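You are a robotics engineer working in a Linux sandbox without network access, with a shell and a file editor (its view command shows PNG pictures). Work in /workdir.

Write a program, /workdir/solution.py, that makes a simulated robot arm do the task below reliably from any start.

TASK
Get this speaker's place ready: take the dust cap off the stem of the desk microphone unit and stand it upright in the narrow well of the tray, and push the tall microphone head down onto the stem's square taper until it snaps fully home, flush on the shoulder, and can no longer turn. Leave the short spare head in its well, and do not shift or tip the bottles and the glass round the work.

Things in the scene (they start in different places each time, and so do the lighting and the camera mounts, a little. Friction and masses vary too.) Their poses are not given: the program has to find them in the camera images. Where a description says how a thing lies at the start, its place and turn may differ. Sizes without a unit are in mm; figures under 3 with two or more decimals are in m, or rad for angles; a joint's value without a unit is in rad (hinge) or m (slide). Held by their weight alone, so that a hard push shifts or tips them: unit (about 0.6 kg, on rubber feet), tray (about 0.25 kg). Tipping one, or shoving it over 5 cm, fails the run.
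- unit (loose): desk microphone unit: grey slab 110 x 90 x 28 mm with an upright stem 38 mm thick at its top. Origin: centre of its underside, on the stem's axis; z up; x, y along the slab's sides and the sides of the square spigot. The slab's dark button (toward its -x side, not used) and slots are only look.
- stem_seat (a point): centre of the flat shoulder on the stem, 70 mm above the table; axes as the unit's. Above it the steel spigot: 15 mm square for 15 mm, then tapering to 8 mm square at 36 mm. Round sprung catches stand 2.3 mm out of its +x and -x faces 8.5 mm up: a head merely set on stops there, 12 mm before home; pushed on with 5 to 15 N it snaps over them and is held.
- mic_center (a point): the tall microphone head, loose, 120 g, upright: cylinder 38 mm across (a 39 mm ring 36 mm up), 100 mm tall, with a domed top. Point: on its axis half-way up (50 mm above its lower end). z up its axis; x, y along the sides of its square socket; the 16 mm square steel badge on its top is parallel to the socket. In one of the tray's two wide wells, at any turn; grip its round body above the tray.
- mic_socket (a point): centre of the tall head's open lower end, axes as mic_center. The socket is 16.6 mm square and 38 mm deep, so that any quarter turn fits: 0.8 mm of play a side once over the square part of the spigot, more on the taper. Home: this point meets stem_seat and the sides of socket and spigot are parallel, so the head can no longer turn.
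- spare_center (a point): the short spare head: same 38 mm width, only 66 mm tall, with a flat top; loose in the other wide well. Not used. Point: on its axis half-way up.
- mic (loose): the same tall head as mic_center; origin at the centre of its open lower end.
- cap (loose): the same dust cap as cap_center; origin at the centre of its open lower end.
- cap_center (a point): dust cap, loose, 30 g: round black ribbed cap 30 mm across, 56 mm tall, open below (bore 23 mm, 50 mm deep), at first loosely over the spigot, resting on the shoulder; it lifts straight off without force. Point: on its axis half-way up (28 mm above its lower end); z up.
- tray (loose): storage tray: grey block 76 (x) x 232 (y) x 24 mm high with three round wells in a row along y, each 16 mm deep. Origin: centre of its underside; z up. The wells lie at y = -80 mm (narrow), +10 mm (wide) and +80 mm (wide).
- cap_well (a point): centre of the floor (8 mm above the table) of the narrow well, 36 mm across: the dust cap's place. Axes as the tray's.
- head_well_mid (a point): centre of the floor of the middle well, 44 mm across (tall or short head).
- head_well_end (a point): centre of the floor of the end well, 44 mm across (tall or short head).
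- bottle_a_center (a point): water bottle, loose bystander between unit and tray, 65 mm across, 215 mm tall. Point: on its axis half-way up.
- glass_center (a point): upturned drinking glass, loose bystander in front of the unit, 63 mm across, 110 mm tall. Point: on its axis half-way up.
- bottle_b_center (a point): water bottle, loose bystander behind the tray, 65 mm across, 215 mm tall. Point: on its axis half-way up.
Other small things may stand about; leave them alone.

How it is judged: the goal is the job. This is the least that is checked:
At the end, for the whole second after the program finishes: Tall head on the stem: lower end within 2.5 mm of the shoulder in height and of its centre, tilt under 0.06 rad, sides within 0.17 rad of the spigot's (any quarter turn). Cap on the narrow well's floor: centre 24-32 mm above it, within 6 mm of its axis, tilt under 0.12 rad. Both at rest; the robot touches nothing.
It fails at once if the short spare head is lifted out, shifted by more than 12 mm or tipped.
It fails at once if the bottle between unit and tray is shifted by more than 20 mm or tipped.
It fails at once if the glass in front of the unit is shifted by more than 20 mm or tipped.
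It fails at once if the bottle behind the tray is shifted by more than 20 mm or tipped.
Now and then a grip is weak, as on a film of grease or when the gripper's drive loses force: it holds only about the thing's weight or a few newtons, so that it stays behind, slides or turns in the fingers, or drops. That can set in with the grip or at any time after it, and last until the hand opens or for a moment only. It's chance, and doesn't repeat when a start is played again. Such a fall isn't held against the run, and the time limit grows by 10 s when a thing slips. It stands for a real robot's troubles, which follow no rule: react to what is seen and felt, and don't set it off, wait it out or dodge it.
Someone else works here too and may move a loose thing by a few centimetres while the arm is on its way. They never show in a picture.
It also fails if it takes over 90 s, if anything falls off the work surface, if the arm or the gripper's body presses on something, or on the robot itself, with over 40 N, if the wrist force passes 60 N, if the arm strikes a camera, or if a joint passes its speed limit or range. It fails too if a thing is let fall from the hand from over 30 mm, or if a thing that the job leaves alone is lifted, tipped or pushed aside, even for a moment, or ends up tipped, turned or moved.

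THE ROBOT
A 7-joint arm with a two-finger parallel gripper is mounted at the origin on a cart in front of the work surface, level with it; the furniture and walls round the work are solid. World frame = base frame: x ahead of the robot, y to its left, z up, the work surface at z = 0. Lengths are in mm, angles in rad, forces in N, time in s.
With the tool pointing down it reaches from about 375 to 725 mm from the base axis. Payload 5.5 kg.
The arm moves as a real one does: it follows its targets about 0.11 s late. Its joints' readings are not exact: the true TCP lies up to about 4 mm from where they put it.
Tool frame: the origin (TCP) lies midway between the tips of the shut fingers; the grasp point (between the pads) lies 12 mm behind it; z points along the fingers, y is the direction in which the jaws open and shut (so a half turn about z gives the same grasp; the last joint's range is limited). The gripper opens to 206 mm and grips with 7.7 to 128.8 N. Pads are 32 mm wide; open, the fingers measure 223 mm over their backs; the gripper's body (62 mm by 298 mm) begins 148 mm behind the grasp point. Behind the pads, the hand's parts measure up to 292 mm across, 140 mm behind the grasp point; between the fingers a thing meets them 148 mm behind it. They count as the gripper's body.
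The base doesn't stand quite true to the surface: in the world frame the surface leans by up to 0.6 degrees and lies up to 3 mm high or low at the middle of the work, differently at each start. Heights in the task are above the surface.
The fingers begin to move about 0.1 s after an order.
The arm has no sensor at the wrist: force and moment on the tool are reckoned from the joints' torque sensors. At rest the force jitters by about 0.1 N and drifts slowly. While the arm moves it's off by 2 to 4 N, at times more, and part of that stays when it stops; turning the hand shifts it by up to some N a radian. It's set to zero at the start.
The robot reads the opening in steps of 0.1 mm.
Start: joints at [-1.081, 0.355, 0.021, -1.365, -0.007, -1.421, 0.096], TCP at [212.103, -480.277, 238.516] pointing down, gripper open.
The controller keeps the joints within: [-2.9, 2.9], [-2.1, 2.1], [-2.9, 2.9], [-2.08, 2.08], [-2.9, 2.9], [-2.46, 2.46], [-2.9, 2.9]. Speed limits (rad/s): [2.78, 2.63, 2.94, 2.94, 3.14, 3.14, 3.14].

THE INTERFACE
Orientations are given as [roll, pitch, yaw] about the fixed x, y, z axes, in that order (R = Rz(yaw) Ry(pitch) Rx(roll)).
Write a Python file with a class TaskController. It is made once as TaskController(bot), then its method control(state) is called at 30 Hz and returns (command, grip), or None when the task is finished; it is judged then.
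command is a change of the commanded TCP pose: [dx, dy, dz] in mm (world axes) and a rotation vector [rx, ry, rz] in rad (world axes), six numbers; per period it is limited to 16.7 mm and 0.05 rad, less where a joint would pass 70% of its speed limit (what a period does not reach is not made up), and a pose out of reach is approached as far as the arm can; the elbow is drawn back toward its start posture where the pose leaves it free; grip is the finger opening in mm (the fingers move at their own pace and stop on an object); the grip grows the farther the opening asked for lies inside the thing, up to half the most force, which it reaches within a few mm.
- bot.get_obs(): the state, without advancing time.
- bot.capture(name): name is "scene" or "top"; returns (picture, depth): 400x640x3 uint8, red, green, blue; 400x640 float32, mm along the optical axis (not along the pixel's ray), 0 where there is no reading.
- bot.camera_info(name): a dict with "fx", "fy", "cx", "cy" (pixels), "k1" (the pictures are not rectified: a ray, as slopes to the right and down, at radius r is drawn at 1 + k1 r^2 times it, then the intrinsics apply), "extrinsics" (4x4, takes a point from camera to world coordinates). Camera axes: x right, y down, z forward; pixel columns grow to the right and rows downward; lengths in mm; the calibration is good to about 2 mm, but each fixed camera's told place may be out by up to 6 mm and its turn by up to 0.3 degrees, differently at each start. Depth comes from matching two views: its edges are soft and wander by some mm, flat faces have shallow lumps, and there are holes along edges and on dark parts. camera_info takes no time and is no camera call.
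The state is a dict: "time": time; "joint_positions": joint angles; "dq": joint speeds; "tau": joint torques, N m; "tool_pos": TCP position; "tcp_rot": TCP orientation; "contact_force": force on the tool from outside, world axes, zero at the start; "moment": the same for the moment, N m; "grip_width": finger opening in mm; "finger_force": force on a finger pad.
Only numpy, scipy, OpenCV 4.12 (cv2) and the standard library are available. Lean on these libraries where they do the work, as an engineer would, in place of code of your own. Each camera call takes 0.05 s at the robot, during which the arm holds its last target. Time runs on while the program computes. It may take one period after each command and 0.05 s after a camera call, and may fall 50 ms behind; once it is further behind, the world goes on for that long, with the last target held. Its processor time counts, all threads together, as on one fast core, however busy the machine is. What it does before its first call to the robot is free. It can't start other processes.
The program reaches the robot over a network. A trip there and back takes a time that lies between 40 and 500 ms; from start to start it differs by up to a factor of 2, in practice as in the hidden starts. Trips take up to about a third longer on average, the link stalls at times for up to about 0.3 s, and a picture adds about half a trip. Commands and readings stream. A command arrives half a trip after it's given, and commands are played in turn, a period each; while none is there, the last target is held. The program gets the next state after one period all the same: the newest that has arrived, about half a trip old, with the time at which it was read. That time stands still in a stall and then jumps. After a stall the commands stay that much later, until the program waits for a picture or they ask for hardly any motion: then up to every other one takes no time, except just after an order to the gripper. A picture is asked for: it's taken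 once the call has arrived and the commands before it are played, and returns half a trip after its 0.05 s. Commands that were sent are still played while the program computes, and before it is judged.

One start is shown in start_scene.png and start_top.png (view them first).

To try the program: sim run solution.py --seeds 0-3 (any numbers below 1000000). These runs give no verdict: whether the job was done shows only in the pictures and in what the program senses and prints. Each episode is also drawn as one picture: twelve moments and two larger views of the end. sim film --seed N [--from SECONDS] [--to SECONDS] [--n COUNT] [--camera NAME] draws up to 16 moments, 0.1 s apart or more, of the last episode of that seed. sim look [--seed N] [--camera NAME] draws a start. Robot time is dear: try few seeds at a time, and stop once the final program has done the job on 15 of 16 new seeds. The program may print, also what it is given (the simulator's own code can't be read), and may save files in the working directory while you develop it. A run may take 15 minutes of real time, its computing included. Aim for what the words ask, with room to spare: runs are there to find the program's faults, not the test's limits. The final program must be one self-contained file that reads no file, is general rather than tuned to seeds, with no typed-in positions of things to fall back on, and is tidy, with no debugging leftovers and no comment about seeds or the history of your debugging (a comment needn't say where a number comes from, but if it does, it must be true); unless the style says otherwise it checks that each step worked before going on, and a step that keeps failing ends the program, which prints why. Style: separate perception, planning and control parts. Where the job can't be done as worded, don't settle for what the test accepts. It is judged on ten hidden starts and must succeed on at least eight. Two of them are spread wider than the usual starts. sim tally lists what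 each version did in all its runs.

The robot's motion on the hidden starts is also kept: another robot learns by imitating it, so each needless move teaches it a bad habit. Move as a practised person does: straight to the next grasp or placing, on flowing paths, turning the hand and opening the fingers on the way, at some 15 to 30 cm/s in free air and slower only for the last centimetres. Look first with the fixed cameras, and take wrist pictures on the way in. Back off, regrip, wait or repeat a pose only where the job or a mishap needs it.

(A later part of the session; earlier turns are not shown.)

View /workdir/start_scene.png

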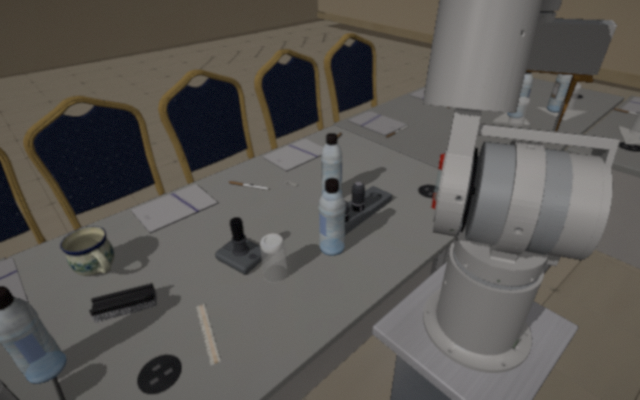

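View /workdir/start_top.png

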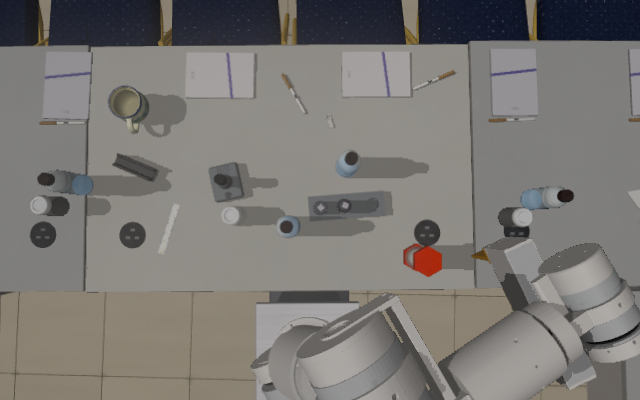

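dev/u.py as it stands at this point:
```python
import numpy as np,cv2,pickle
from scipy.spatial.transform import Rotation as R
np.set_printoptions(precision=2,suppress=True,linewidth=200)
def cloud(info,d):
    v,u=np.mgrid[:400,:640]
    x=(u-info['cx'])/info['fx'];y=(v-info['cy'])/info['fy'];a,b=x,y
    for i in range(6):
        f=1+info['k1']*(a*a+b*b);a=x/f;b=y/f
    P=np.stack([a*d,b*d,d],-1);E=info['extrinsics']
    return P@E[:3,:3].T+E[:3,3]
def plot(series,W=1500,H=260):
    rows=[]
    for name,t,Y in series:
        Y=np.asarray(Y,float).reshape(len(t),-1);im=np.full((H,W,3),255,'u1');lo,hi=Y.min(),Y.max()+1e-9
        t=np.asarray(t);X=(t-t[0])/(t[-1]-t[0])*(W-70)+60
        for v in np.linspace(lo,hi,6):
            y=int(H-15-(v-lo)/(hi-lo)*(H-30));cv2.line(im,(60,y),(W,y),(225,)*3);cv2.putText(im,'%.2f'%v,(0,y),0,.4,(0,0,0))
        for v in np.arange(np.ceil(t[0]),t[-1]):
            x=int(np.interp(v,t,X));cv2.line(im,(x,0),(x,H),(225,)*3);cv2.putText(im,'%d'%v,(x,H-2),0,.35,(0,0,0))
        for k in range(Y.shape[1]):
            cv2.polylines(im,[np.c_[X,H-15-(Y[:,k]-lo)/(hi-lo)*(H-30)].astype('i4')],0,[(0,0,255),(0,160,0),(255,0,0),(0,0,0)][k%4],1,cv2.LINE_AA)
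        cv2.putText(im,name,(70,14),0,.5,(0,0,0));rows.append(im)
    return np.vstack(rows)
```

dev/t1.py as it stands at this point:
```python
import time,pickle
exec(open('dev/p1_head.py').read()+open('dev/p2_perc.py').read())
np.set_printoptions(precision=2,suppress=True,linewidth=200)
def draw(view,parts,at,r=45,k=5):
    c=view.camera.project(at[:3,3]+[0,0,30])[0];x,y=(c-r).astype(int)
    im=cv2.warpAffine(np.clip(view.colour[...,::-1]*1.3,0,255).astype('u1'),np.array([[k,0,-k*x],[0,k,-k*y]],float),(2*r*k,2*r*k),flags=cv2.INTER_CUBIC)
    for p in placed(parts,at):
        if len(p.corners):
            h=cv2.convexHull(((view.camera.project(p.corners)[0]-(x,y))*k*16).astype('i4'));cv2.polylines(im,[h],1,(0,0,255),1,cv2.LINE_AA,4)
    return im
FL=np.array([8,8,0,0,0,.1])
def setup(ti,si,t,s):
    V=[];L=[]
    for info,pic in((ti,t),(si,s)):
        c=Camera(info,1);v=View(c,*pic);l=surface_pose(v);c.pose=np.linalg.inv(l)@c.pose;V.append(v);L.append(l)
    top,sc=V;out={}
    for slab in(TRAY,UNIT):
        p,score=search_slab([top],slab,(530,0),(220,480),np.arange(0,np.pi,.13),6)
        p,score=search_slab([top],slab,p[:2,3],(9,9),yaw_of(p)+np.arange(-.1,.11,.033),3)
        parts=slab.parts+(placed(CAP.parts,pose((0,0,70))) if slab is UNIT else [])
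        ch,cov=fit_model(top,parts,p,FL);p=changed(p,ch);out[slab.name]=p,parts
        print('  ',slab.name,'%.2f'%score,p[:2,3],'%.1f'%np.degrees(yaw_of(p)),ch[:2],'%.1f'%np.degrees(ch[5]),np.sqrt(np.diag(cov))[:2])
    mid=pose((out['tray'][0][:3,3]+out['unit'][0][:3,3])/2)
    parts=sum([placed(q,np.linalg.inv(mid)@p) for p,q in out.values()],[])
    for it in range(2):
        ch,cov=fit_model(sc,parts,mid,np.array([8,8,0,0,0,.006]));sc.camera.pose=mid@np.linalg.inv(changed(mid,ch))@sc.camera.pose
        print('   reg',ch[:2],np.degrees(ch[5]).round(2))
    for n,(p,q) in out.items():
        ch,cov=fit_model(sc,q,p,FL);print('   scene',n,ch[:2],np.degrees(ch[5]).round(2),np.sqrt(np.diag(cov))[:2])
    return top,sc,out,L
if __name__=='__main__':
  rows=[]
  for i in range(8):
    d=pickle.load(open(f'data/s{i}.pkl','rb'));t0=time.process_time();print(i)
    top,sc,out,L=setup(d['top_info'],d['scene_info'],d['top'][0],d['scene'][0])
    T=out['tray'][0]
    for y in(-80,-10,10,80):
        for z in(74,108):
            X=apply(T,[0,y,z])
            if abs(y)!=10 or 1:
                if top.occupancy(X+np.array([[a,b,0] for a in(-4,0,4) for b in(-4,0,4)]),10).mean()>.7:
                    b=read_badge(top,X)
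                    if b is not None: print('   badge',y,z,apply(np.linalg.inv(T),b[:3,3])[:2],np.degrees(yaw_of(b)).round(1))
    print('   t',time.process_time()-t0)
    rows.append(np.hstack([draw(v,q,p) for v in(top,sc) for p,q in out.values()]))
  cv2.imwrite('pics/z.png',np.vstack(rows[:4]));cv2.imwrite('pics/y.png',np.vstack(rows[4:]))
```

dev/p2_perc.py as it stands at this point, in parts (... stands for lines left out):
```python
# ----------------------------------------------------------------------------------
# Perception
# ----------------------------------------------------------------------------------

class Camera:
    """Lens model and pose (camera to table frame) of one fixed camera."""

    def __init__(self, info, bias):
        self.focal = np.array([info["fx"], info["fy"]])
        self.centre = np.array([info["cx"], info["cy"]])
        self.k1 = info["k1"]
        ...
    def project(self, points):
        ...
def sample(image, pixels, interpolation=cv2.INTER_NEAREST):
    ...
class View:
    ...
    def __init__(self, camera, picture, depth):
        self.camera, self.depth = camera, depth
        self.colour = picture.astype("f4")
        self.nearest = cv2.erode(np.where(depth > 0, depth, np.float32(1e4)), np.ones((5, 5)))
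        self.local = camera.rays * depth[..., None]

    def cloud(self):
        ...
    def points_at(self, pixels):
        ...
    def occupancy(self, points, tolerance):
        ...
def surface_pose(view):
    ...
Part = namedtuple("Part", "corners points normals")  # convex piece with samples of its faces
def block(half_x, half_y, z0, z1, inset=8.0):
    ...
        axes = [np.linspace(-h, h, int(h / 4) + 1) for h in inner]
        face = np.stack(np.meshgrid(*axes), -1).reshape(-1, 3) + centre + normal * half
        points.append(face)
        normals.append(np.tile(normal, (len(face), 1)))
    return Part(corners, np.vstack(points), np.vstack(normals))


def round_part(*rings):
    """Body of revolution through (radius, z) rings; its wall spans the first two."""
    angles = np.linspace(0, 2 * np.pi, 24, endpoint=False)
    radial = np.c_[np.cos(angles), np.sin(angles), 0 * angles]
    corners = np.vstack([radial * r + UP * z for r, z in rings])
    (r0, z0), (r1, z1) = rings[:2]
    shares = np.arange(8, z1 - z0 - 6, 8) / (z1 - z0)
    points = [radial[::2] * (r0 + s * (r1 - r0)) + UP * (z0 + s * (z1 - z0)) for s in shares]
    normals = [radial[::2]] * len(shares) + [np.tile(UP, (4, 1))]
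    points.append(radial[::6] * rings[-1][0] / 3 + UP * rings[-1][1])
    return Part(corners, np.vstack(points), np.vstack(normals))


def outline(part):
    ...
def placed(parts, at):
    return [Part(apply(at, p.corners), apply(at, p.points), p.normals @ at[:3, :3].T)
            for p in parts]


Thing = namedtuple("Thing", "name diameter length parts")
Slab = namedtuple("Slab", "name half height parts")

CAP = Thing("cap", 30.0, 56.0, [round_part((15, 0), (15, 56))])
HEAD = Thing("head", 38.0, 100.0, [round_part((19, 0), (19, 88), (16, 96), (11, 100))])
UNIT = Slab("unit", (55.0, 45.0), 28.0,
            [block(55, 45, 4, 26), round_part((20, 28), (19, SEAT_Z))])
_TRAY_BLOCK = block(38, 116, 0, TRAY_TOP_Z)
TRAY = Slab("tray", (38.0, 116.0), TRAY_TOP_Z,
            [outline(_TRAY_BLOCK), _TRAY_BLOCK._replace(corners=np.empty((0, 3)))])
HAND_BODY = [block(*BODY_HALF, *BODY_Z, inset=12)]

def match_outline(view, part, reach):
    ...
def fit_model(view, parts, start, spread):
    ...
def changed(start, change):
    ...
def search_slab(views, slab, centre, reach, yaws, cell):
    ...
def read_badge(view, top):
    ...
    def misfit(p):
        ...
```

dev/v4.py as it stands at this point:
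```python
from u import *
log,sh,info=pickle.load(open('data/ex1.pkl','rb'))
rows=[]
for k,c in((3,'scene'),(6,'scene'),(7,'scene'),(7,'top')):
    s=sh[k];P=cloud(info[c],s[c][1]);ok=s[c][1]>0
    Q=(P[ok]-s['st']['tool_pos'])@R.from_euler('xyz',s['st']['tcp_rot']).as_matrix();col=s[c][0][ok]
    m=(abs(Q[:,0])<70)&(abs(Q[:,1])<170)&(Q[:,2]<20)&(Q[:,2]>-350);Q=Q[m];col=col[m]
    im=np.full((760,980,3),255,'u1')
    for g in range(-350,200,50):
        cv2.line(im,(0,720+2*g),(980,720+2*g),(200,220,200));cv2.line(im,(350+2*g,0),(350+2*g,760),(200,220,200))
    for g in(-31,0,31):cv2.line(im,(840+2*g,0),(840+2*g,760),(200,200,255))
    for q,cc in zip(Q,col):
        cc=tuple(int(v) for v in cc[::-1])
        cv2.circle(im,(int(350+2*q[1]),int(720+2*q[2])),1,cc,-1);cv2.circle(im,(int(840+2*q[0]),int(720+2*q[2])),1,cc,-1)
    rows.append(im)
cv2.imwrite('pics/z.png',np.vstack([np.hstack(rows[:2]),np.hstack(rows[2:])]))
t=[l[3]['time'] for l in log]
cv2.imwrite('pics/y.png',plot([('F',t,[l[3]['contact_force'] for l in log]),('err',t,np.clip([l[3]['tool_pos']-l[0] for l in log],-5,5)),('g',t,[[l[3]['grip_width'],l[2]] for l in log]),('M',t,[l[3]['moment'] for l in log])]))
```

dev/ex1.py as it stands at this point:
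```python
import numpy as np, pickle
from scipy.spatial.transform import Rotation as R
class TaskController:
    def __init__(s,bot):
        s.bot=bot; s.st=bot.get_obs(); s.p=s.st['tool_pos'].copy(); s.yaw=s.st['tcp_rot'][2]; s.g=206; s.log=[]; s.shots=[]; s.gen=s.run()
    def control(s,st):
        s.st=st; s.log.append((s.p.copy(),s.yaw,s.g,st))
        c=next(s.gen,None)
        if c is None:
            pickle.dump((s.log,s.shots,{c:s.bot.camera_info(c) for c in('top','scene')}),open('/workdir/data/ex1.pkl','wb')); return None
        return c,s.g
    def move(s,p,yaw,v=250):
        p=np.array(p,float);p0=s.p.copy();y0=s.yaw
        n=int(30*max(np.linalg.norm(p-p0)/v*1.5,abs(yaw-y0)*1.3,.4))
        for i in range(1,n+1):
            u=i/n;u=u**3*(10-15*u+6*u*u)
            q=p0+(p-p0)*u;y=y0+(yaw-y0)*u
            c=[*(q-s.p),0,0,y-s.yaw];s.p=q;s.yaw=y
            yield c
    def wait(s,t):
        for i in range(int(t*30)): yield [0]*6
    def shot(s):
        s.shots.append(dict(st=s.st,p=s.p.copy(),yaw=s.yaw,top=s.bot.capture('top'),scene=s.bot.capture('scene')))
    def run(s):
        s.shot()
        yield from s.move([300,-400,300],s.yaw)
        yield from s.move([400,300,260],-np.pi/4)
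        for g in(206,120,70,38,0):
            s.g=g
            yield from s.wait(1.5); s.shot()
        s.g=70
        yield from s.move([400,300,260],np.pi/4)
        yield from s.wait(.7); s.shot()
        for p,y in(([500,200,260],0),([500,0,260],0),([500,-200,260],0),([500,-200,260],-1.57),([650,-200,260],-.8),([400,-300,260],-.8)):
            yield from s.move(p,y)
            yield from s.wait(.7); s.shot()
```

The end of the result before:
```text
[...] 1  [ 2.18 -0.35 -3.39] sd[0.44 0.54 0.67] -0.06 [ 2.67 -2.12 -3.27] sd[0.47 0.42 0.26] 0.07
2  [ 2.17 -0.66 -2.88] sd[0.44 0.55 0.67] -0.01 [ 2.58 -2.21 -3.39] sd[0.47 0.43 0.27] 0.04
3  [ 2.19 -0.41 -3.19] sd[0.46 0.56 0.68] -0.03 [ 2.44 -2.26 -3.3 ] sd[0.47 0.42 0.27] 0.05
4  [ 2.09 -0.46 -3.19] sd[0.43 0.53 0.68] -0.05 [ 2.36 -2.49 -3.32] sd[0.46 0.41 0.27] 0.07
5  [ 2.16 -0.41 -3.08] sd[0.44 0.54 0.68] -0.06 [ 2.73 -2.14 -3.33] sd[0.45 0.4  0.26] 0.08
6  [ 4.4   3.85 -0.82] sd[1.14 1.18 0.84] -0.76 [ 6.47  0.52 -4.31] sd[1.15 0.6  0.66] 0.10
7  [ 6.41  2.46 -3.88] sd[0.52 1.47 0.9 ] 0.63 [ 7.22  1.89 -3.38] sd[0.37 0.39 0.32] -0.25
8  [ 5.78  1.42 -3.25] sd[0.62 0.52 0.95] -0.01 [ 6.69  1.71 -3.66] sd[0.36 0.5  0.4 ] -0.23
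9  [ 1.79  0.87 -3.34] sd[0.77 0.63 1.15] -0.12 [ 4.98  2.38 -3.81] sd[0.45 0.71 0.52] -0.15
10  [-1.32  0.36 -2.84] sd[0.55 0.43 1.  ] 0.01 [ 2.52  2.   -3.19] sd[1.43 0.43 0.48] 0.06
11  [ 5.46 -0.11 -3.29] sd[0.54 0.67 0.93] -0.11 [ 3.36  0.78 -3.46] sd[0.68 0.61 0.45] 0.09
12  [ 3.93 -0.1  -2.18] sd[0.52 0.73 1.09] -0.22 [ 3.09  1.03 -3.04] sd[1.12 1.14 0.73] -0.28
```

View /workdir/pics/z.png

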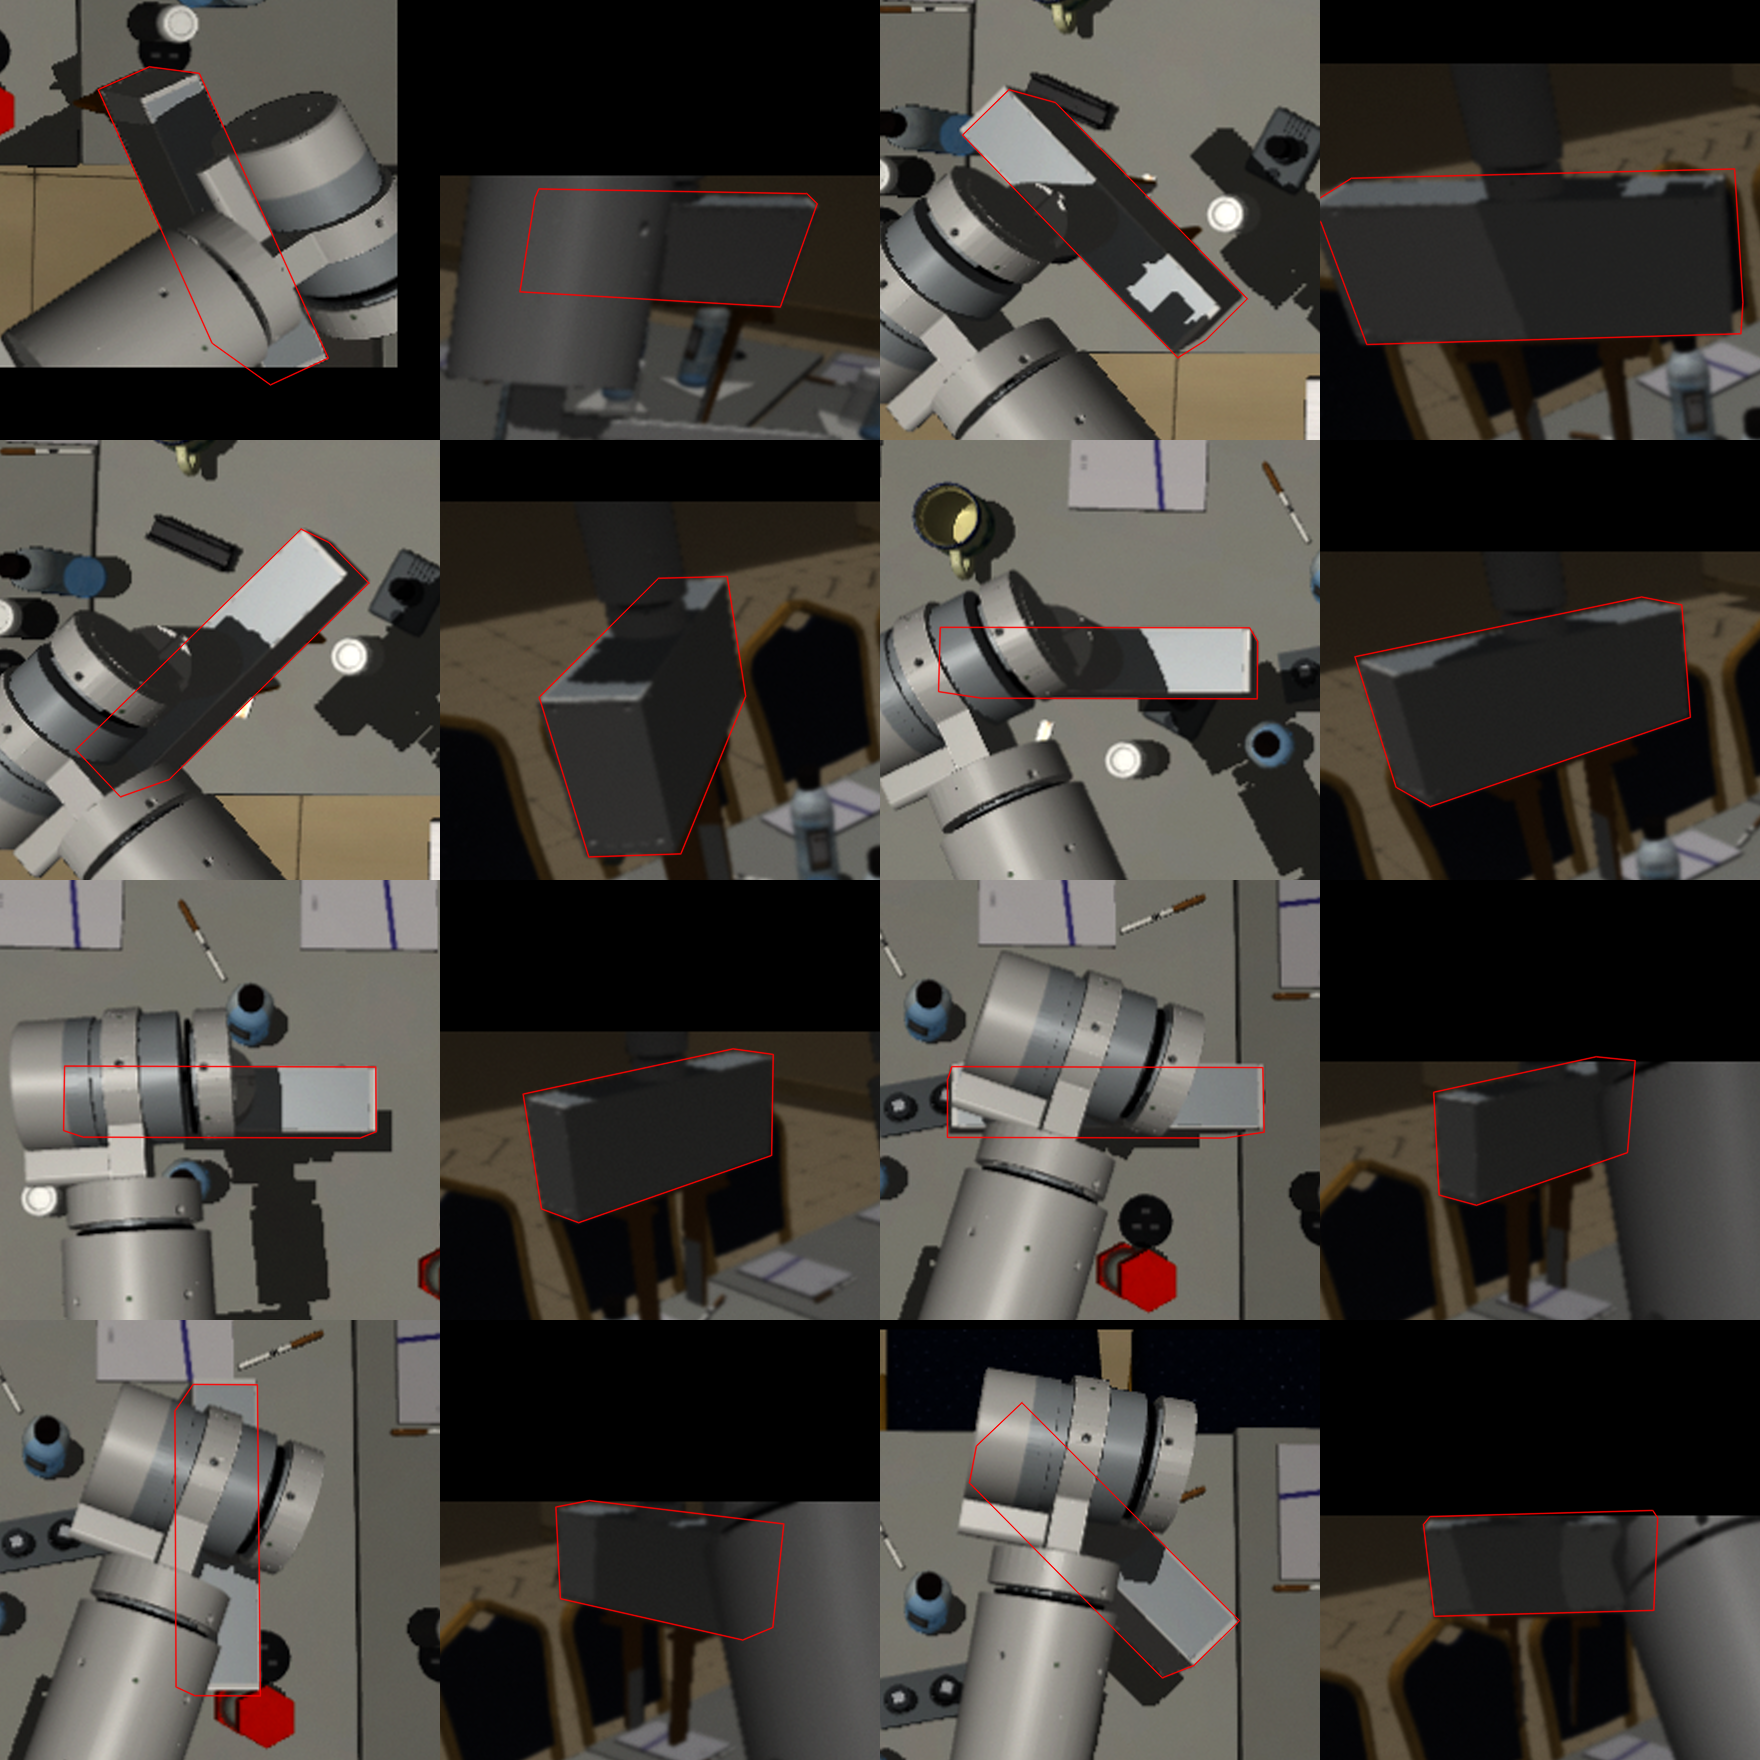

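```bash
cd /workdir; python3 - <<'E'
s=open('dev/p2_perc.py').read()
s=s.replace('''def round_part(''','''def rounded(part, radius, bevel):
    """A block with its upright edges rounded and its top edges bevelled."""
    half, z0, z1 = part.corners[:, :2].max(0), part.corners[:, 2].min(), part.corners[:, 2].max()
    angles = (np.arange(4)[:, None] + np.linspace(0.01, 0.99, 4)).ravel() * np.pi / 2
    radial = np.c_[np.cos(angles), np.sin(angles), 0 * angles]
    hubs = np.sign(radial) * np.r_[half - radius, 0]
    rings = (radius, z0), (radius, z1 - bevel), (radius - bevel, z1)
    return part._replace(corners=np.vstack([hubs + radial * r + UP * z for r, z in rings]))


def round_part(''',1)
s=s.replace("[block(55, 45, 4, 26), round_part((20, 28), (19, SEAT_Z))]","[rounded(block(55, 45, 2, 28), 6, 2.5), round_part((22, 28), (19, SEAT_Z))]")
s=s.replace('self.colour = picture.astype("f4")','self.colour = cv2.LUT(picture, LIGHT)')
s=s.replace('class Camera:','LIGHT = (280 * (np.arange(256) / 255) ** 1.7).astype("f4")  # undoes most of the gamma\n\n\nclass Camera:')
open('dev/p2_perc.py','w').write(s)
E
cat dev/p1_head.py dev/p2_perc.py > dev/ex2.py; sed -n '/^class TaskC/,/def run/p' dev/ex1.py | sed "s#'/workdir/data/ex1.pkl'#'/workdir/data/ex2.pkl'#" >> dev/ex2.py; cat >> dev/ex2.py <<'E'
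        s.shot()
        c=Camera(s.bot.camera_info('top'),1);v=View(c,*s.shots[0]['top']);l=surface_pose(v);c.pose=np.linalg.inv(l)@c.pose
        p,_=search_slab([v],UNIT,(530,0),(220,480),np.arange(0,np.pi,.13),6)
        u=apply(l,p[:3,3]);u[2]=0;print(u);s.g=80
        az=np.arctan2(u[1],u[0])
        yield from s.move([330,-380,280],s.yaw)
        yield from s.move(u+[0,0,280],az-2.1)
        for k in range(6):
            yield from s.move(u+[0,0,150],az-2.1+k*np.pi/4)
            yield from s.wait(1.2); s.shot()
        for y in(az+np.pi/2,az):
            yield from s.move(u+[0,0,150],y)
            yield from s.move(u+[0,0,62],y)
            d=np.array([-np.sin(y),np.cos(y),0])
            for sg in(1,-1):
                yield from s.move(u+[0,0,62]+sg*d*6,y)
                yield from s.wait(.8); f0=s.st['contact_force'];s.g=80+.001*sg
                for i in range(150):
                    if -(s.st['contact_force']-f0)@d*sg>2.5:break
                    s.p=s.p+sg*d*.2;yield [*(sg*d*.2),0,0,0]
                s.g=80
            yield from s.move(u+[0,0,62],y)
            yield from s.move(u+[0,0,145],y)
        s.g=0
        yield from s.wait(1); f0=s.st['contact_force'];s.g=.001
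        for i in range(200):
            if (s.st['contact_force']-f0)[2]>12:break
            s.p=s.p+[0,0,-.17];yield [0,0,-.17,0,0,0]
        yield from s.wait(1)
        yield from s.move(u+[0,0,145],y)
import pickle
E
for i in 2 3 5; do sim run dev/ex2.py --seeds $i-$i; mv data/ex2.pkl data/ex2_$i.pkl; done
cat > dev/v6.py <<'E'
from u import *
S=[]
for i in(2,3,5):
    log,sh,info=pickle.load(open(f'data/ex2_{i}.pkl','rb'));log=[l for l in log if l[3]['time']>sh[-1]['st']['time']+2]
    t=[l[3]['time'] for l in log]
    S+=[('F',t,[l[3]['contact_force'] for l in log]),('err',t,np.clip([l[3]['tool_pos']-l[0] for l in log],-5,5))]
cv2.imwrite('pics/y.png',plot(S))
E
python3 dev/v6.py
```

View /workdir/pics/y.png

```text
seed 2: ran (53.85 s, 0.07 s of it while the program computed)
  peaks (forces smoothed over 0.04 s; joint_speed as a share of its limit): {'wrist_N': 36.45, 'joint_speed': 0.43}
  printed:
    [475.9928322  269.98134348   0.        ]
seed 2 drawn, picture: /workdir/pics/film_11_2.png
1 run
seed 3: ran (53.07 s)
  peaks (forces smoothed over 0.04 s; joint_speed as a share of its limit): {'wrist_N': 42.63, 'joint_speed': 0.64}
  printed:
    [ 445.97920103 -167.99867561    0.        ]
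seed 3 drawn, picture: /workdir/pics/film_12_3.png
1 run
seed 5: ran (51.03 s, 0.05 s of it while the program computed)
  peaks (forces smoothed over 0.04 s; joint_speed as a share of its limit): {'wrist_N': 42.42, 'joint_speed': 0.56}
  printed:
    [ 397.99794505 -227.98773486    0.        ]
seed 5 drawn, picture: /workdir/pics/film_13_5.png
1 run
```

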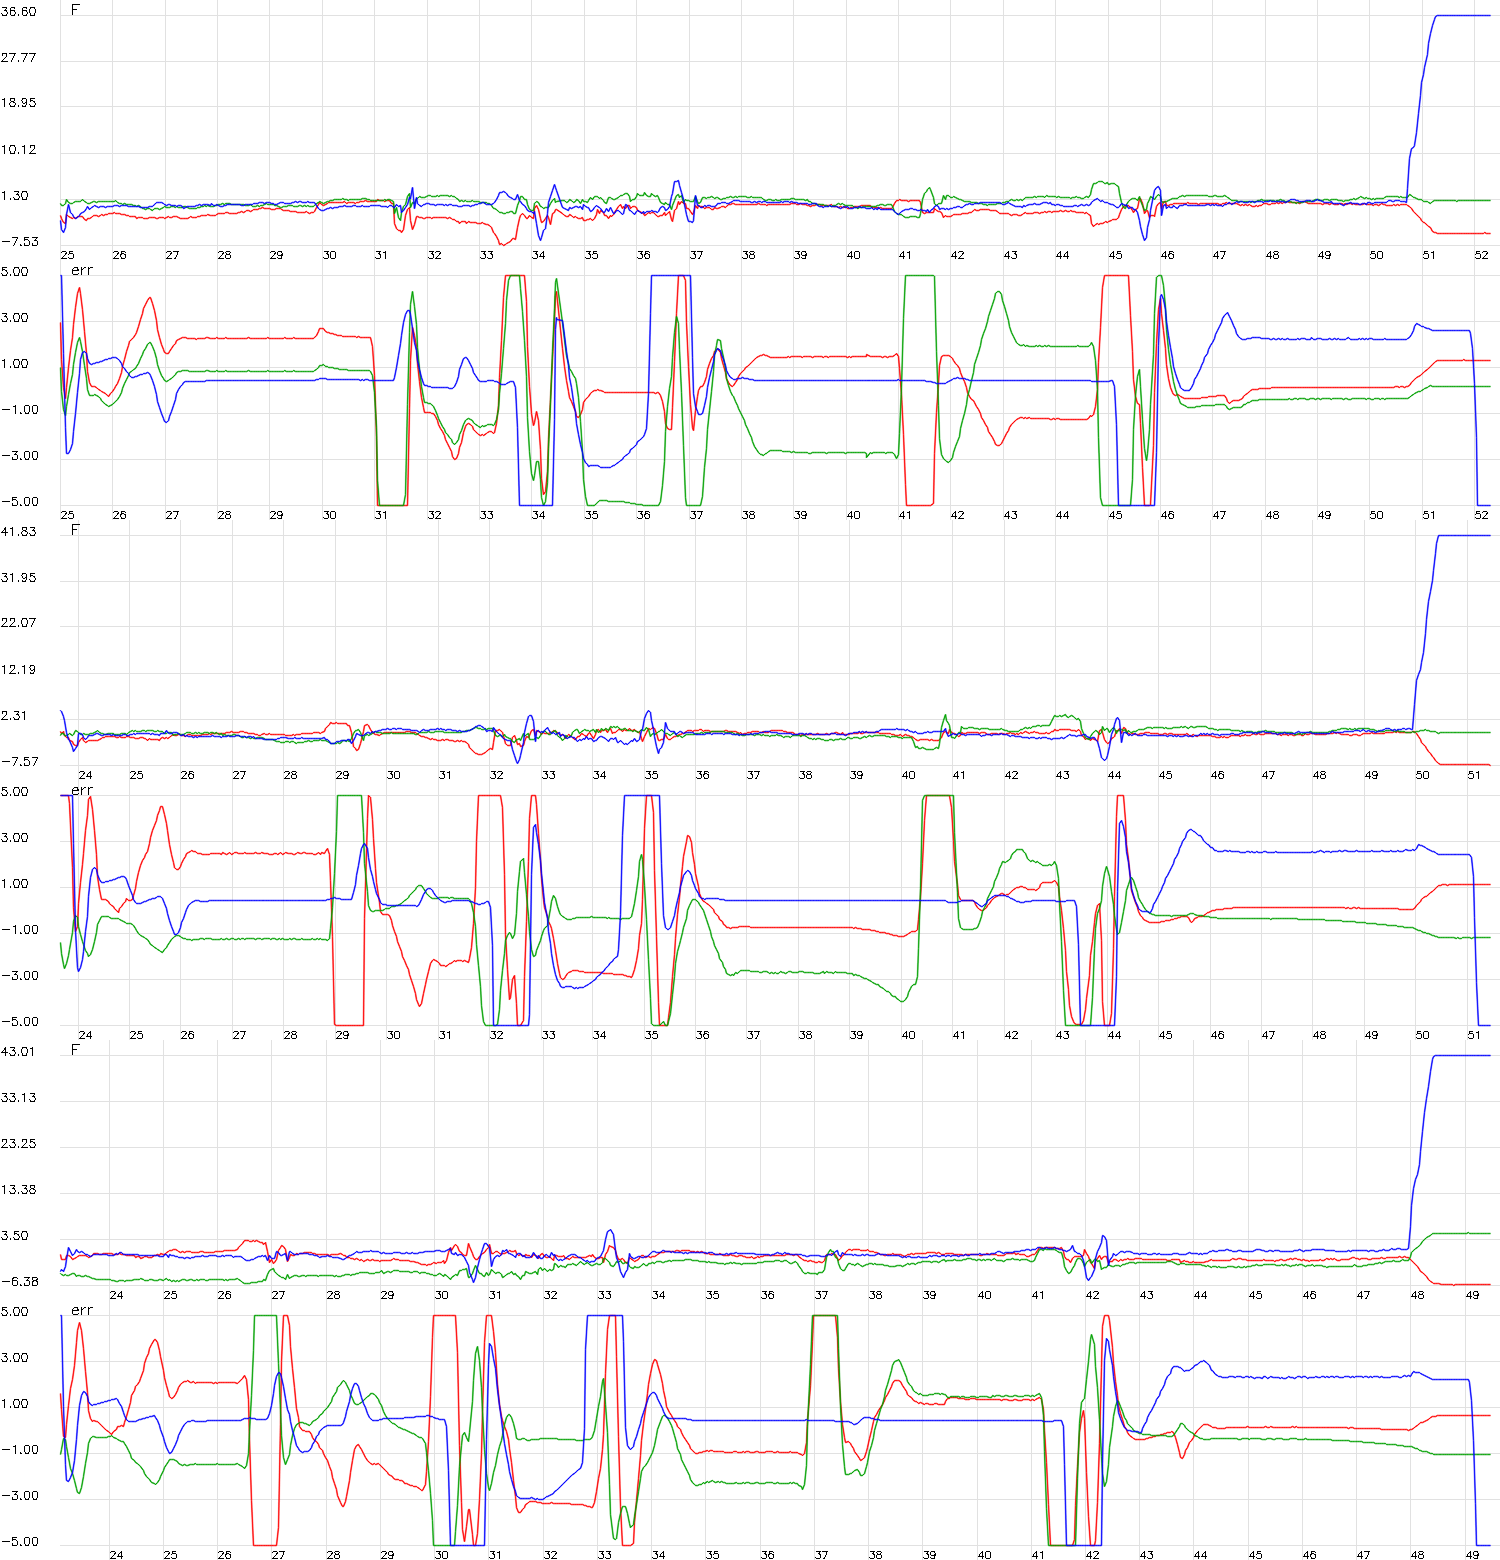

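```bash
cd /workdir; cat > dev/t3.py <<'E'
src=open('dev/t1.py').read().split("if __name__")[0];exec(src)
import io,contextlib
from u import plot
D={};S=[]
for i in(2,3,5):
    log,sh,info=pickle.load(open(f'data/ex2_{i}.pkl','rb'))
    with contextlib.redirect_stdout(io.StringIO()): top,sc,out,L=setup(info['top'],info['scene'],sh[0]['top'],sh[0]['scene'])
    Li=np.linalg.inv(L[0]);U=out['unit'][0][:3,3]
    HH=lambda st:Li@pose(st['tool_pos'],Rotation.from_euler('xyz',st['tcp_rot']).as_rotvec())
    print('seed',i,U,'lean',[np.degrees(Rotation.from_matrix(l[:3,:3]).as_rotvec()) for l in L])
    g=np.array([l[2] for l in log]);lab,n=ndimage.label(abs(abs(g-80)-.001)<1e-5)
    for k in range(1,n+1):
        ix=np.where(lab==k)[0];ix=np.arange(ix[0],ix[-1]+12);d=log[ix[5]][0]-log[ix[4]][0];d/=np.linalg.norm(d)
        x=np.array([(HH(log[j][3])[:3,3]-U)@d for j in ix]);f=-np.array([log[j][3]['contact_force']@d for j in ix]);ff=np.array([log[j][3]['finger_force'] for j in ix])
        c=np.argmax(ff>.2) if ff.max()>.2 else np.argmax(f[3:]-f[:-3]>1)+2
        print('  probe',d[:2],'contact at %.1f max %.1f ff %.1f'%(x[c],x.max(),ff.max()))
    ix=[j for j in range(len(log)) if g[j]==.001];f=np.array([log[j][3]['contact_force'][2] for j in ix]);c=np.argmax(f-f[0]>3);print('  z touch',HH(log[ix[c]][3])[:3,3]-U)
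    D[i]=[(View(top.camera,*s['top']),View(sc.camera,*s['scene']),HH(s['st'])) for s in sh[1:]]
def run(parts):
  for i in D:
    print(i)
    for a,b,H in D[i]:
        o='%6.0f'%np.degrees(yaw_of(H))
        for v in(a,b):
            ch,cov=fit_model(v,parts,H,np.array([8,8,5,0,0,.005]));c2,cov=fit_model(v,parts,changed(H,ch),np.array([8,8,5,0,0,.005]))
            o+=f'  {ch[:3]+c2[:3]} {np.degrees(ch[5]+c2[5]):.2f} sd{np.sqrt(np.diag(cov))[:2]}'
        print(o)
if __name__=='__main__':
  run(HAND_BODY)
  rows=[]
  for i,k in((2,0),(2,2),(2,3),(2,4),(3,2),(3,3),(3,4),(5,2),(5,3)):
    a,b,H=D[i][k];ch,_=fit_model(a,HAND_BODY,H,np.array([8,8,5,0,0,.005]));rows.append(draw(a,placed(HAND_BODY,pose((0,0,225))),changed(H,ch)@pose((0,0,-225)),r=80,k=4))
  cv2.imwrite('pics/z.png',np.vstack([np.hstack(rows[j:j+3]) for j in(0,3,6)]))
E
OPENBLAS_NUM_THREADS=1 python3 dev/t3.py
```

View /workdir/pics/z.png

```text
seed 2 [479.66 271.47   0.  ] lean [array([ 0.52, -0.2 ,  0.  ]), array([ 0.67, -0.16,  0.  ])]
  probe [-0.87 -0.49] contact at 30.6 max 39.3 ff 1.3
  probe [0.87 0.49] contact at 6.8 max 9.0 ff 2.0
  probe [-0.49  0.87] contact at 22.0 max 24.2 ff 1.3
  probe [ 0.49 -0.87] contact at 17.8 max 20.1 ff 1.6
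  z touch [ -3.09  -0.73 122.78]
seed 3 [ 446.75 -166.17   -0.  ] lean [array([-0.03, -0.55,  0.  ]), array([-0.02, -0.63,  0.  ])]
  probe [-0.94  0.35] contact at 26.7 max 29.2 ff 1.1
  probe [ 0.94 -0.35] contact at 13.4 max 15.4 ff 1.4
  probe [0.35 0.94] contact at 25.3 max 28.1 ff 1.2
  probe [-0.35 -0.94] contact at 14.2 max 16.8 ff 1.3
  z touch [  0.5   -2.71 122.45]
seed 5 [ 402.04 -231.43    0.  ] lean [array([0.52, 0.09, 0.  ]), array([0.42, 0.13, 0.  ])]
  probe [-0.87  0.5 ] contact at 23.2 max 25.7 ff 1.1
  probe [ 0.87 -0.5 ] contact at 0.4 max 13.2 ff 0.0
  probe [0.5  0.87] contact at 18.9 max 21.1 ff 1.2
  probe [-0.5  -0.87] contact at 21.2 max 23.7 ff 1.2
  z touch [ -4.24   3.91 132.01]
2
   -91  [0.11 3.78 0.03] -0.11 sd[0.82 0.42]  [ 7.89  2.08 -0.71] -0.29 sd[0.66 0.35]
   -46  [ 6.57  2.87 -1.34] 0.06 sd[0.55 0.63]  [ 6.9   2.68 -2.41] -0.05 sd[0.46 0.32]
    -1  [ 6.35  4.18 -1.26] 0.02 sd[0.61 0.83]  [ 7.28  2.37 -2.59] 0.28 sd[0.35 0.33]
    44  [ 3.91  2.59 -1.31] 0.03 sd[1.16 1.21]  [ 6.51  2.14 -3.01] 0.06 sd[0.89 0.59]
    89  [ 6.07  3.81 -1.58] -0.16 sd[0.62 0.39]  [ 8.1   2.09 -2.13] -0.32 sd[0.66 0.35]
   134  [ 6.65  2.9  -1.23] 0.05 sd[0.53 0.6 ]  [ 6.63  2.57 -2.36] -0.06 sd[0.48 0.32]
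3
  -141  [ 2.92 -3.2   1.25] 0.10 sd[0.68 0.77]  [ 3.39 -5.25 -0.46] 0.07 sd[0.77 0.84]
   -96  [ 3.91 -3.32  0.05] 0.20 sd[0.63 0.45]  [ 2.17 -5.1  -0.99] 0.42 sd[1.28 0.44]
   -51  [ 3.46 -3.5  -0.25] 0.28 sd[0.49 0.51]  [ 5.94 -2.69 -3.01] 0.16 sd[0.69 0.58]
    -6  [ 4.33 -3.23 -1.02] 0.03 sd[0.81 0.71]  [ 3.65 -3.88 -4.08] 0.17 sd[0.41 0.72]
    39  [ 3.33 -3.16 -1.54] 0.11 sd[0.65 0.73]  [ 3.92 -5.07 -1.48] 0.11 sd[0.79 0.87]
    84  [ 3.58 -3.38 -1.99] 0.21 sd[0.62 0.47]  [ 2.12 -4.97 -3.11] 0.28 sd[1.26 0.43]
5
  -150  [ 1.29  0.1  -7.67] 0.12 sd[0.73 0.86]  [ 0.37  2.68 -7.31] -0.04 sd[0.89 0.88]
  -105  [ 2.2   0.22 -7.52] -0.02 sd[0.71 0.59]  [2.38 1.47 2.91] 0.09 sd[1.53 0.68]
   -60  [  1.94  -0.28 -10.07] 0.08 sd[0.55 0.57]  [ 1.94  1.95 -7.84] 0.09 sd[0.75 0.56]
   -15  [ 1.85  0.06 -9.94] 0.05 sd[0.79 0.88]  [ 1.22  2.98 -5.41] 0.08 sd[0.56 0.71]
    30  [ 1.49  0.16 -9.78] 0.08 sd[0.79 0.89]  [ 0.76  2.57 -7.66] -0.05 sd[0.93 0.92]
    75  [ 1.43  0.25 -9.3 ] 0.02 sd[0.71 0.59]  [1.18 1.5  1.33] 0.21 sd[1.58 0.69]
```

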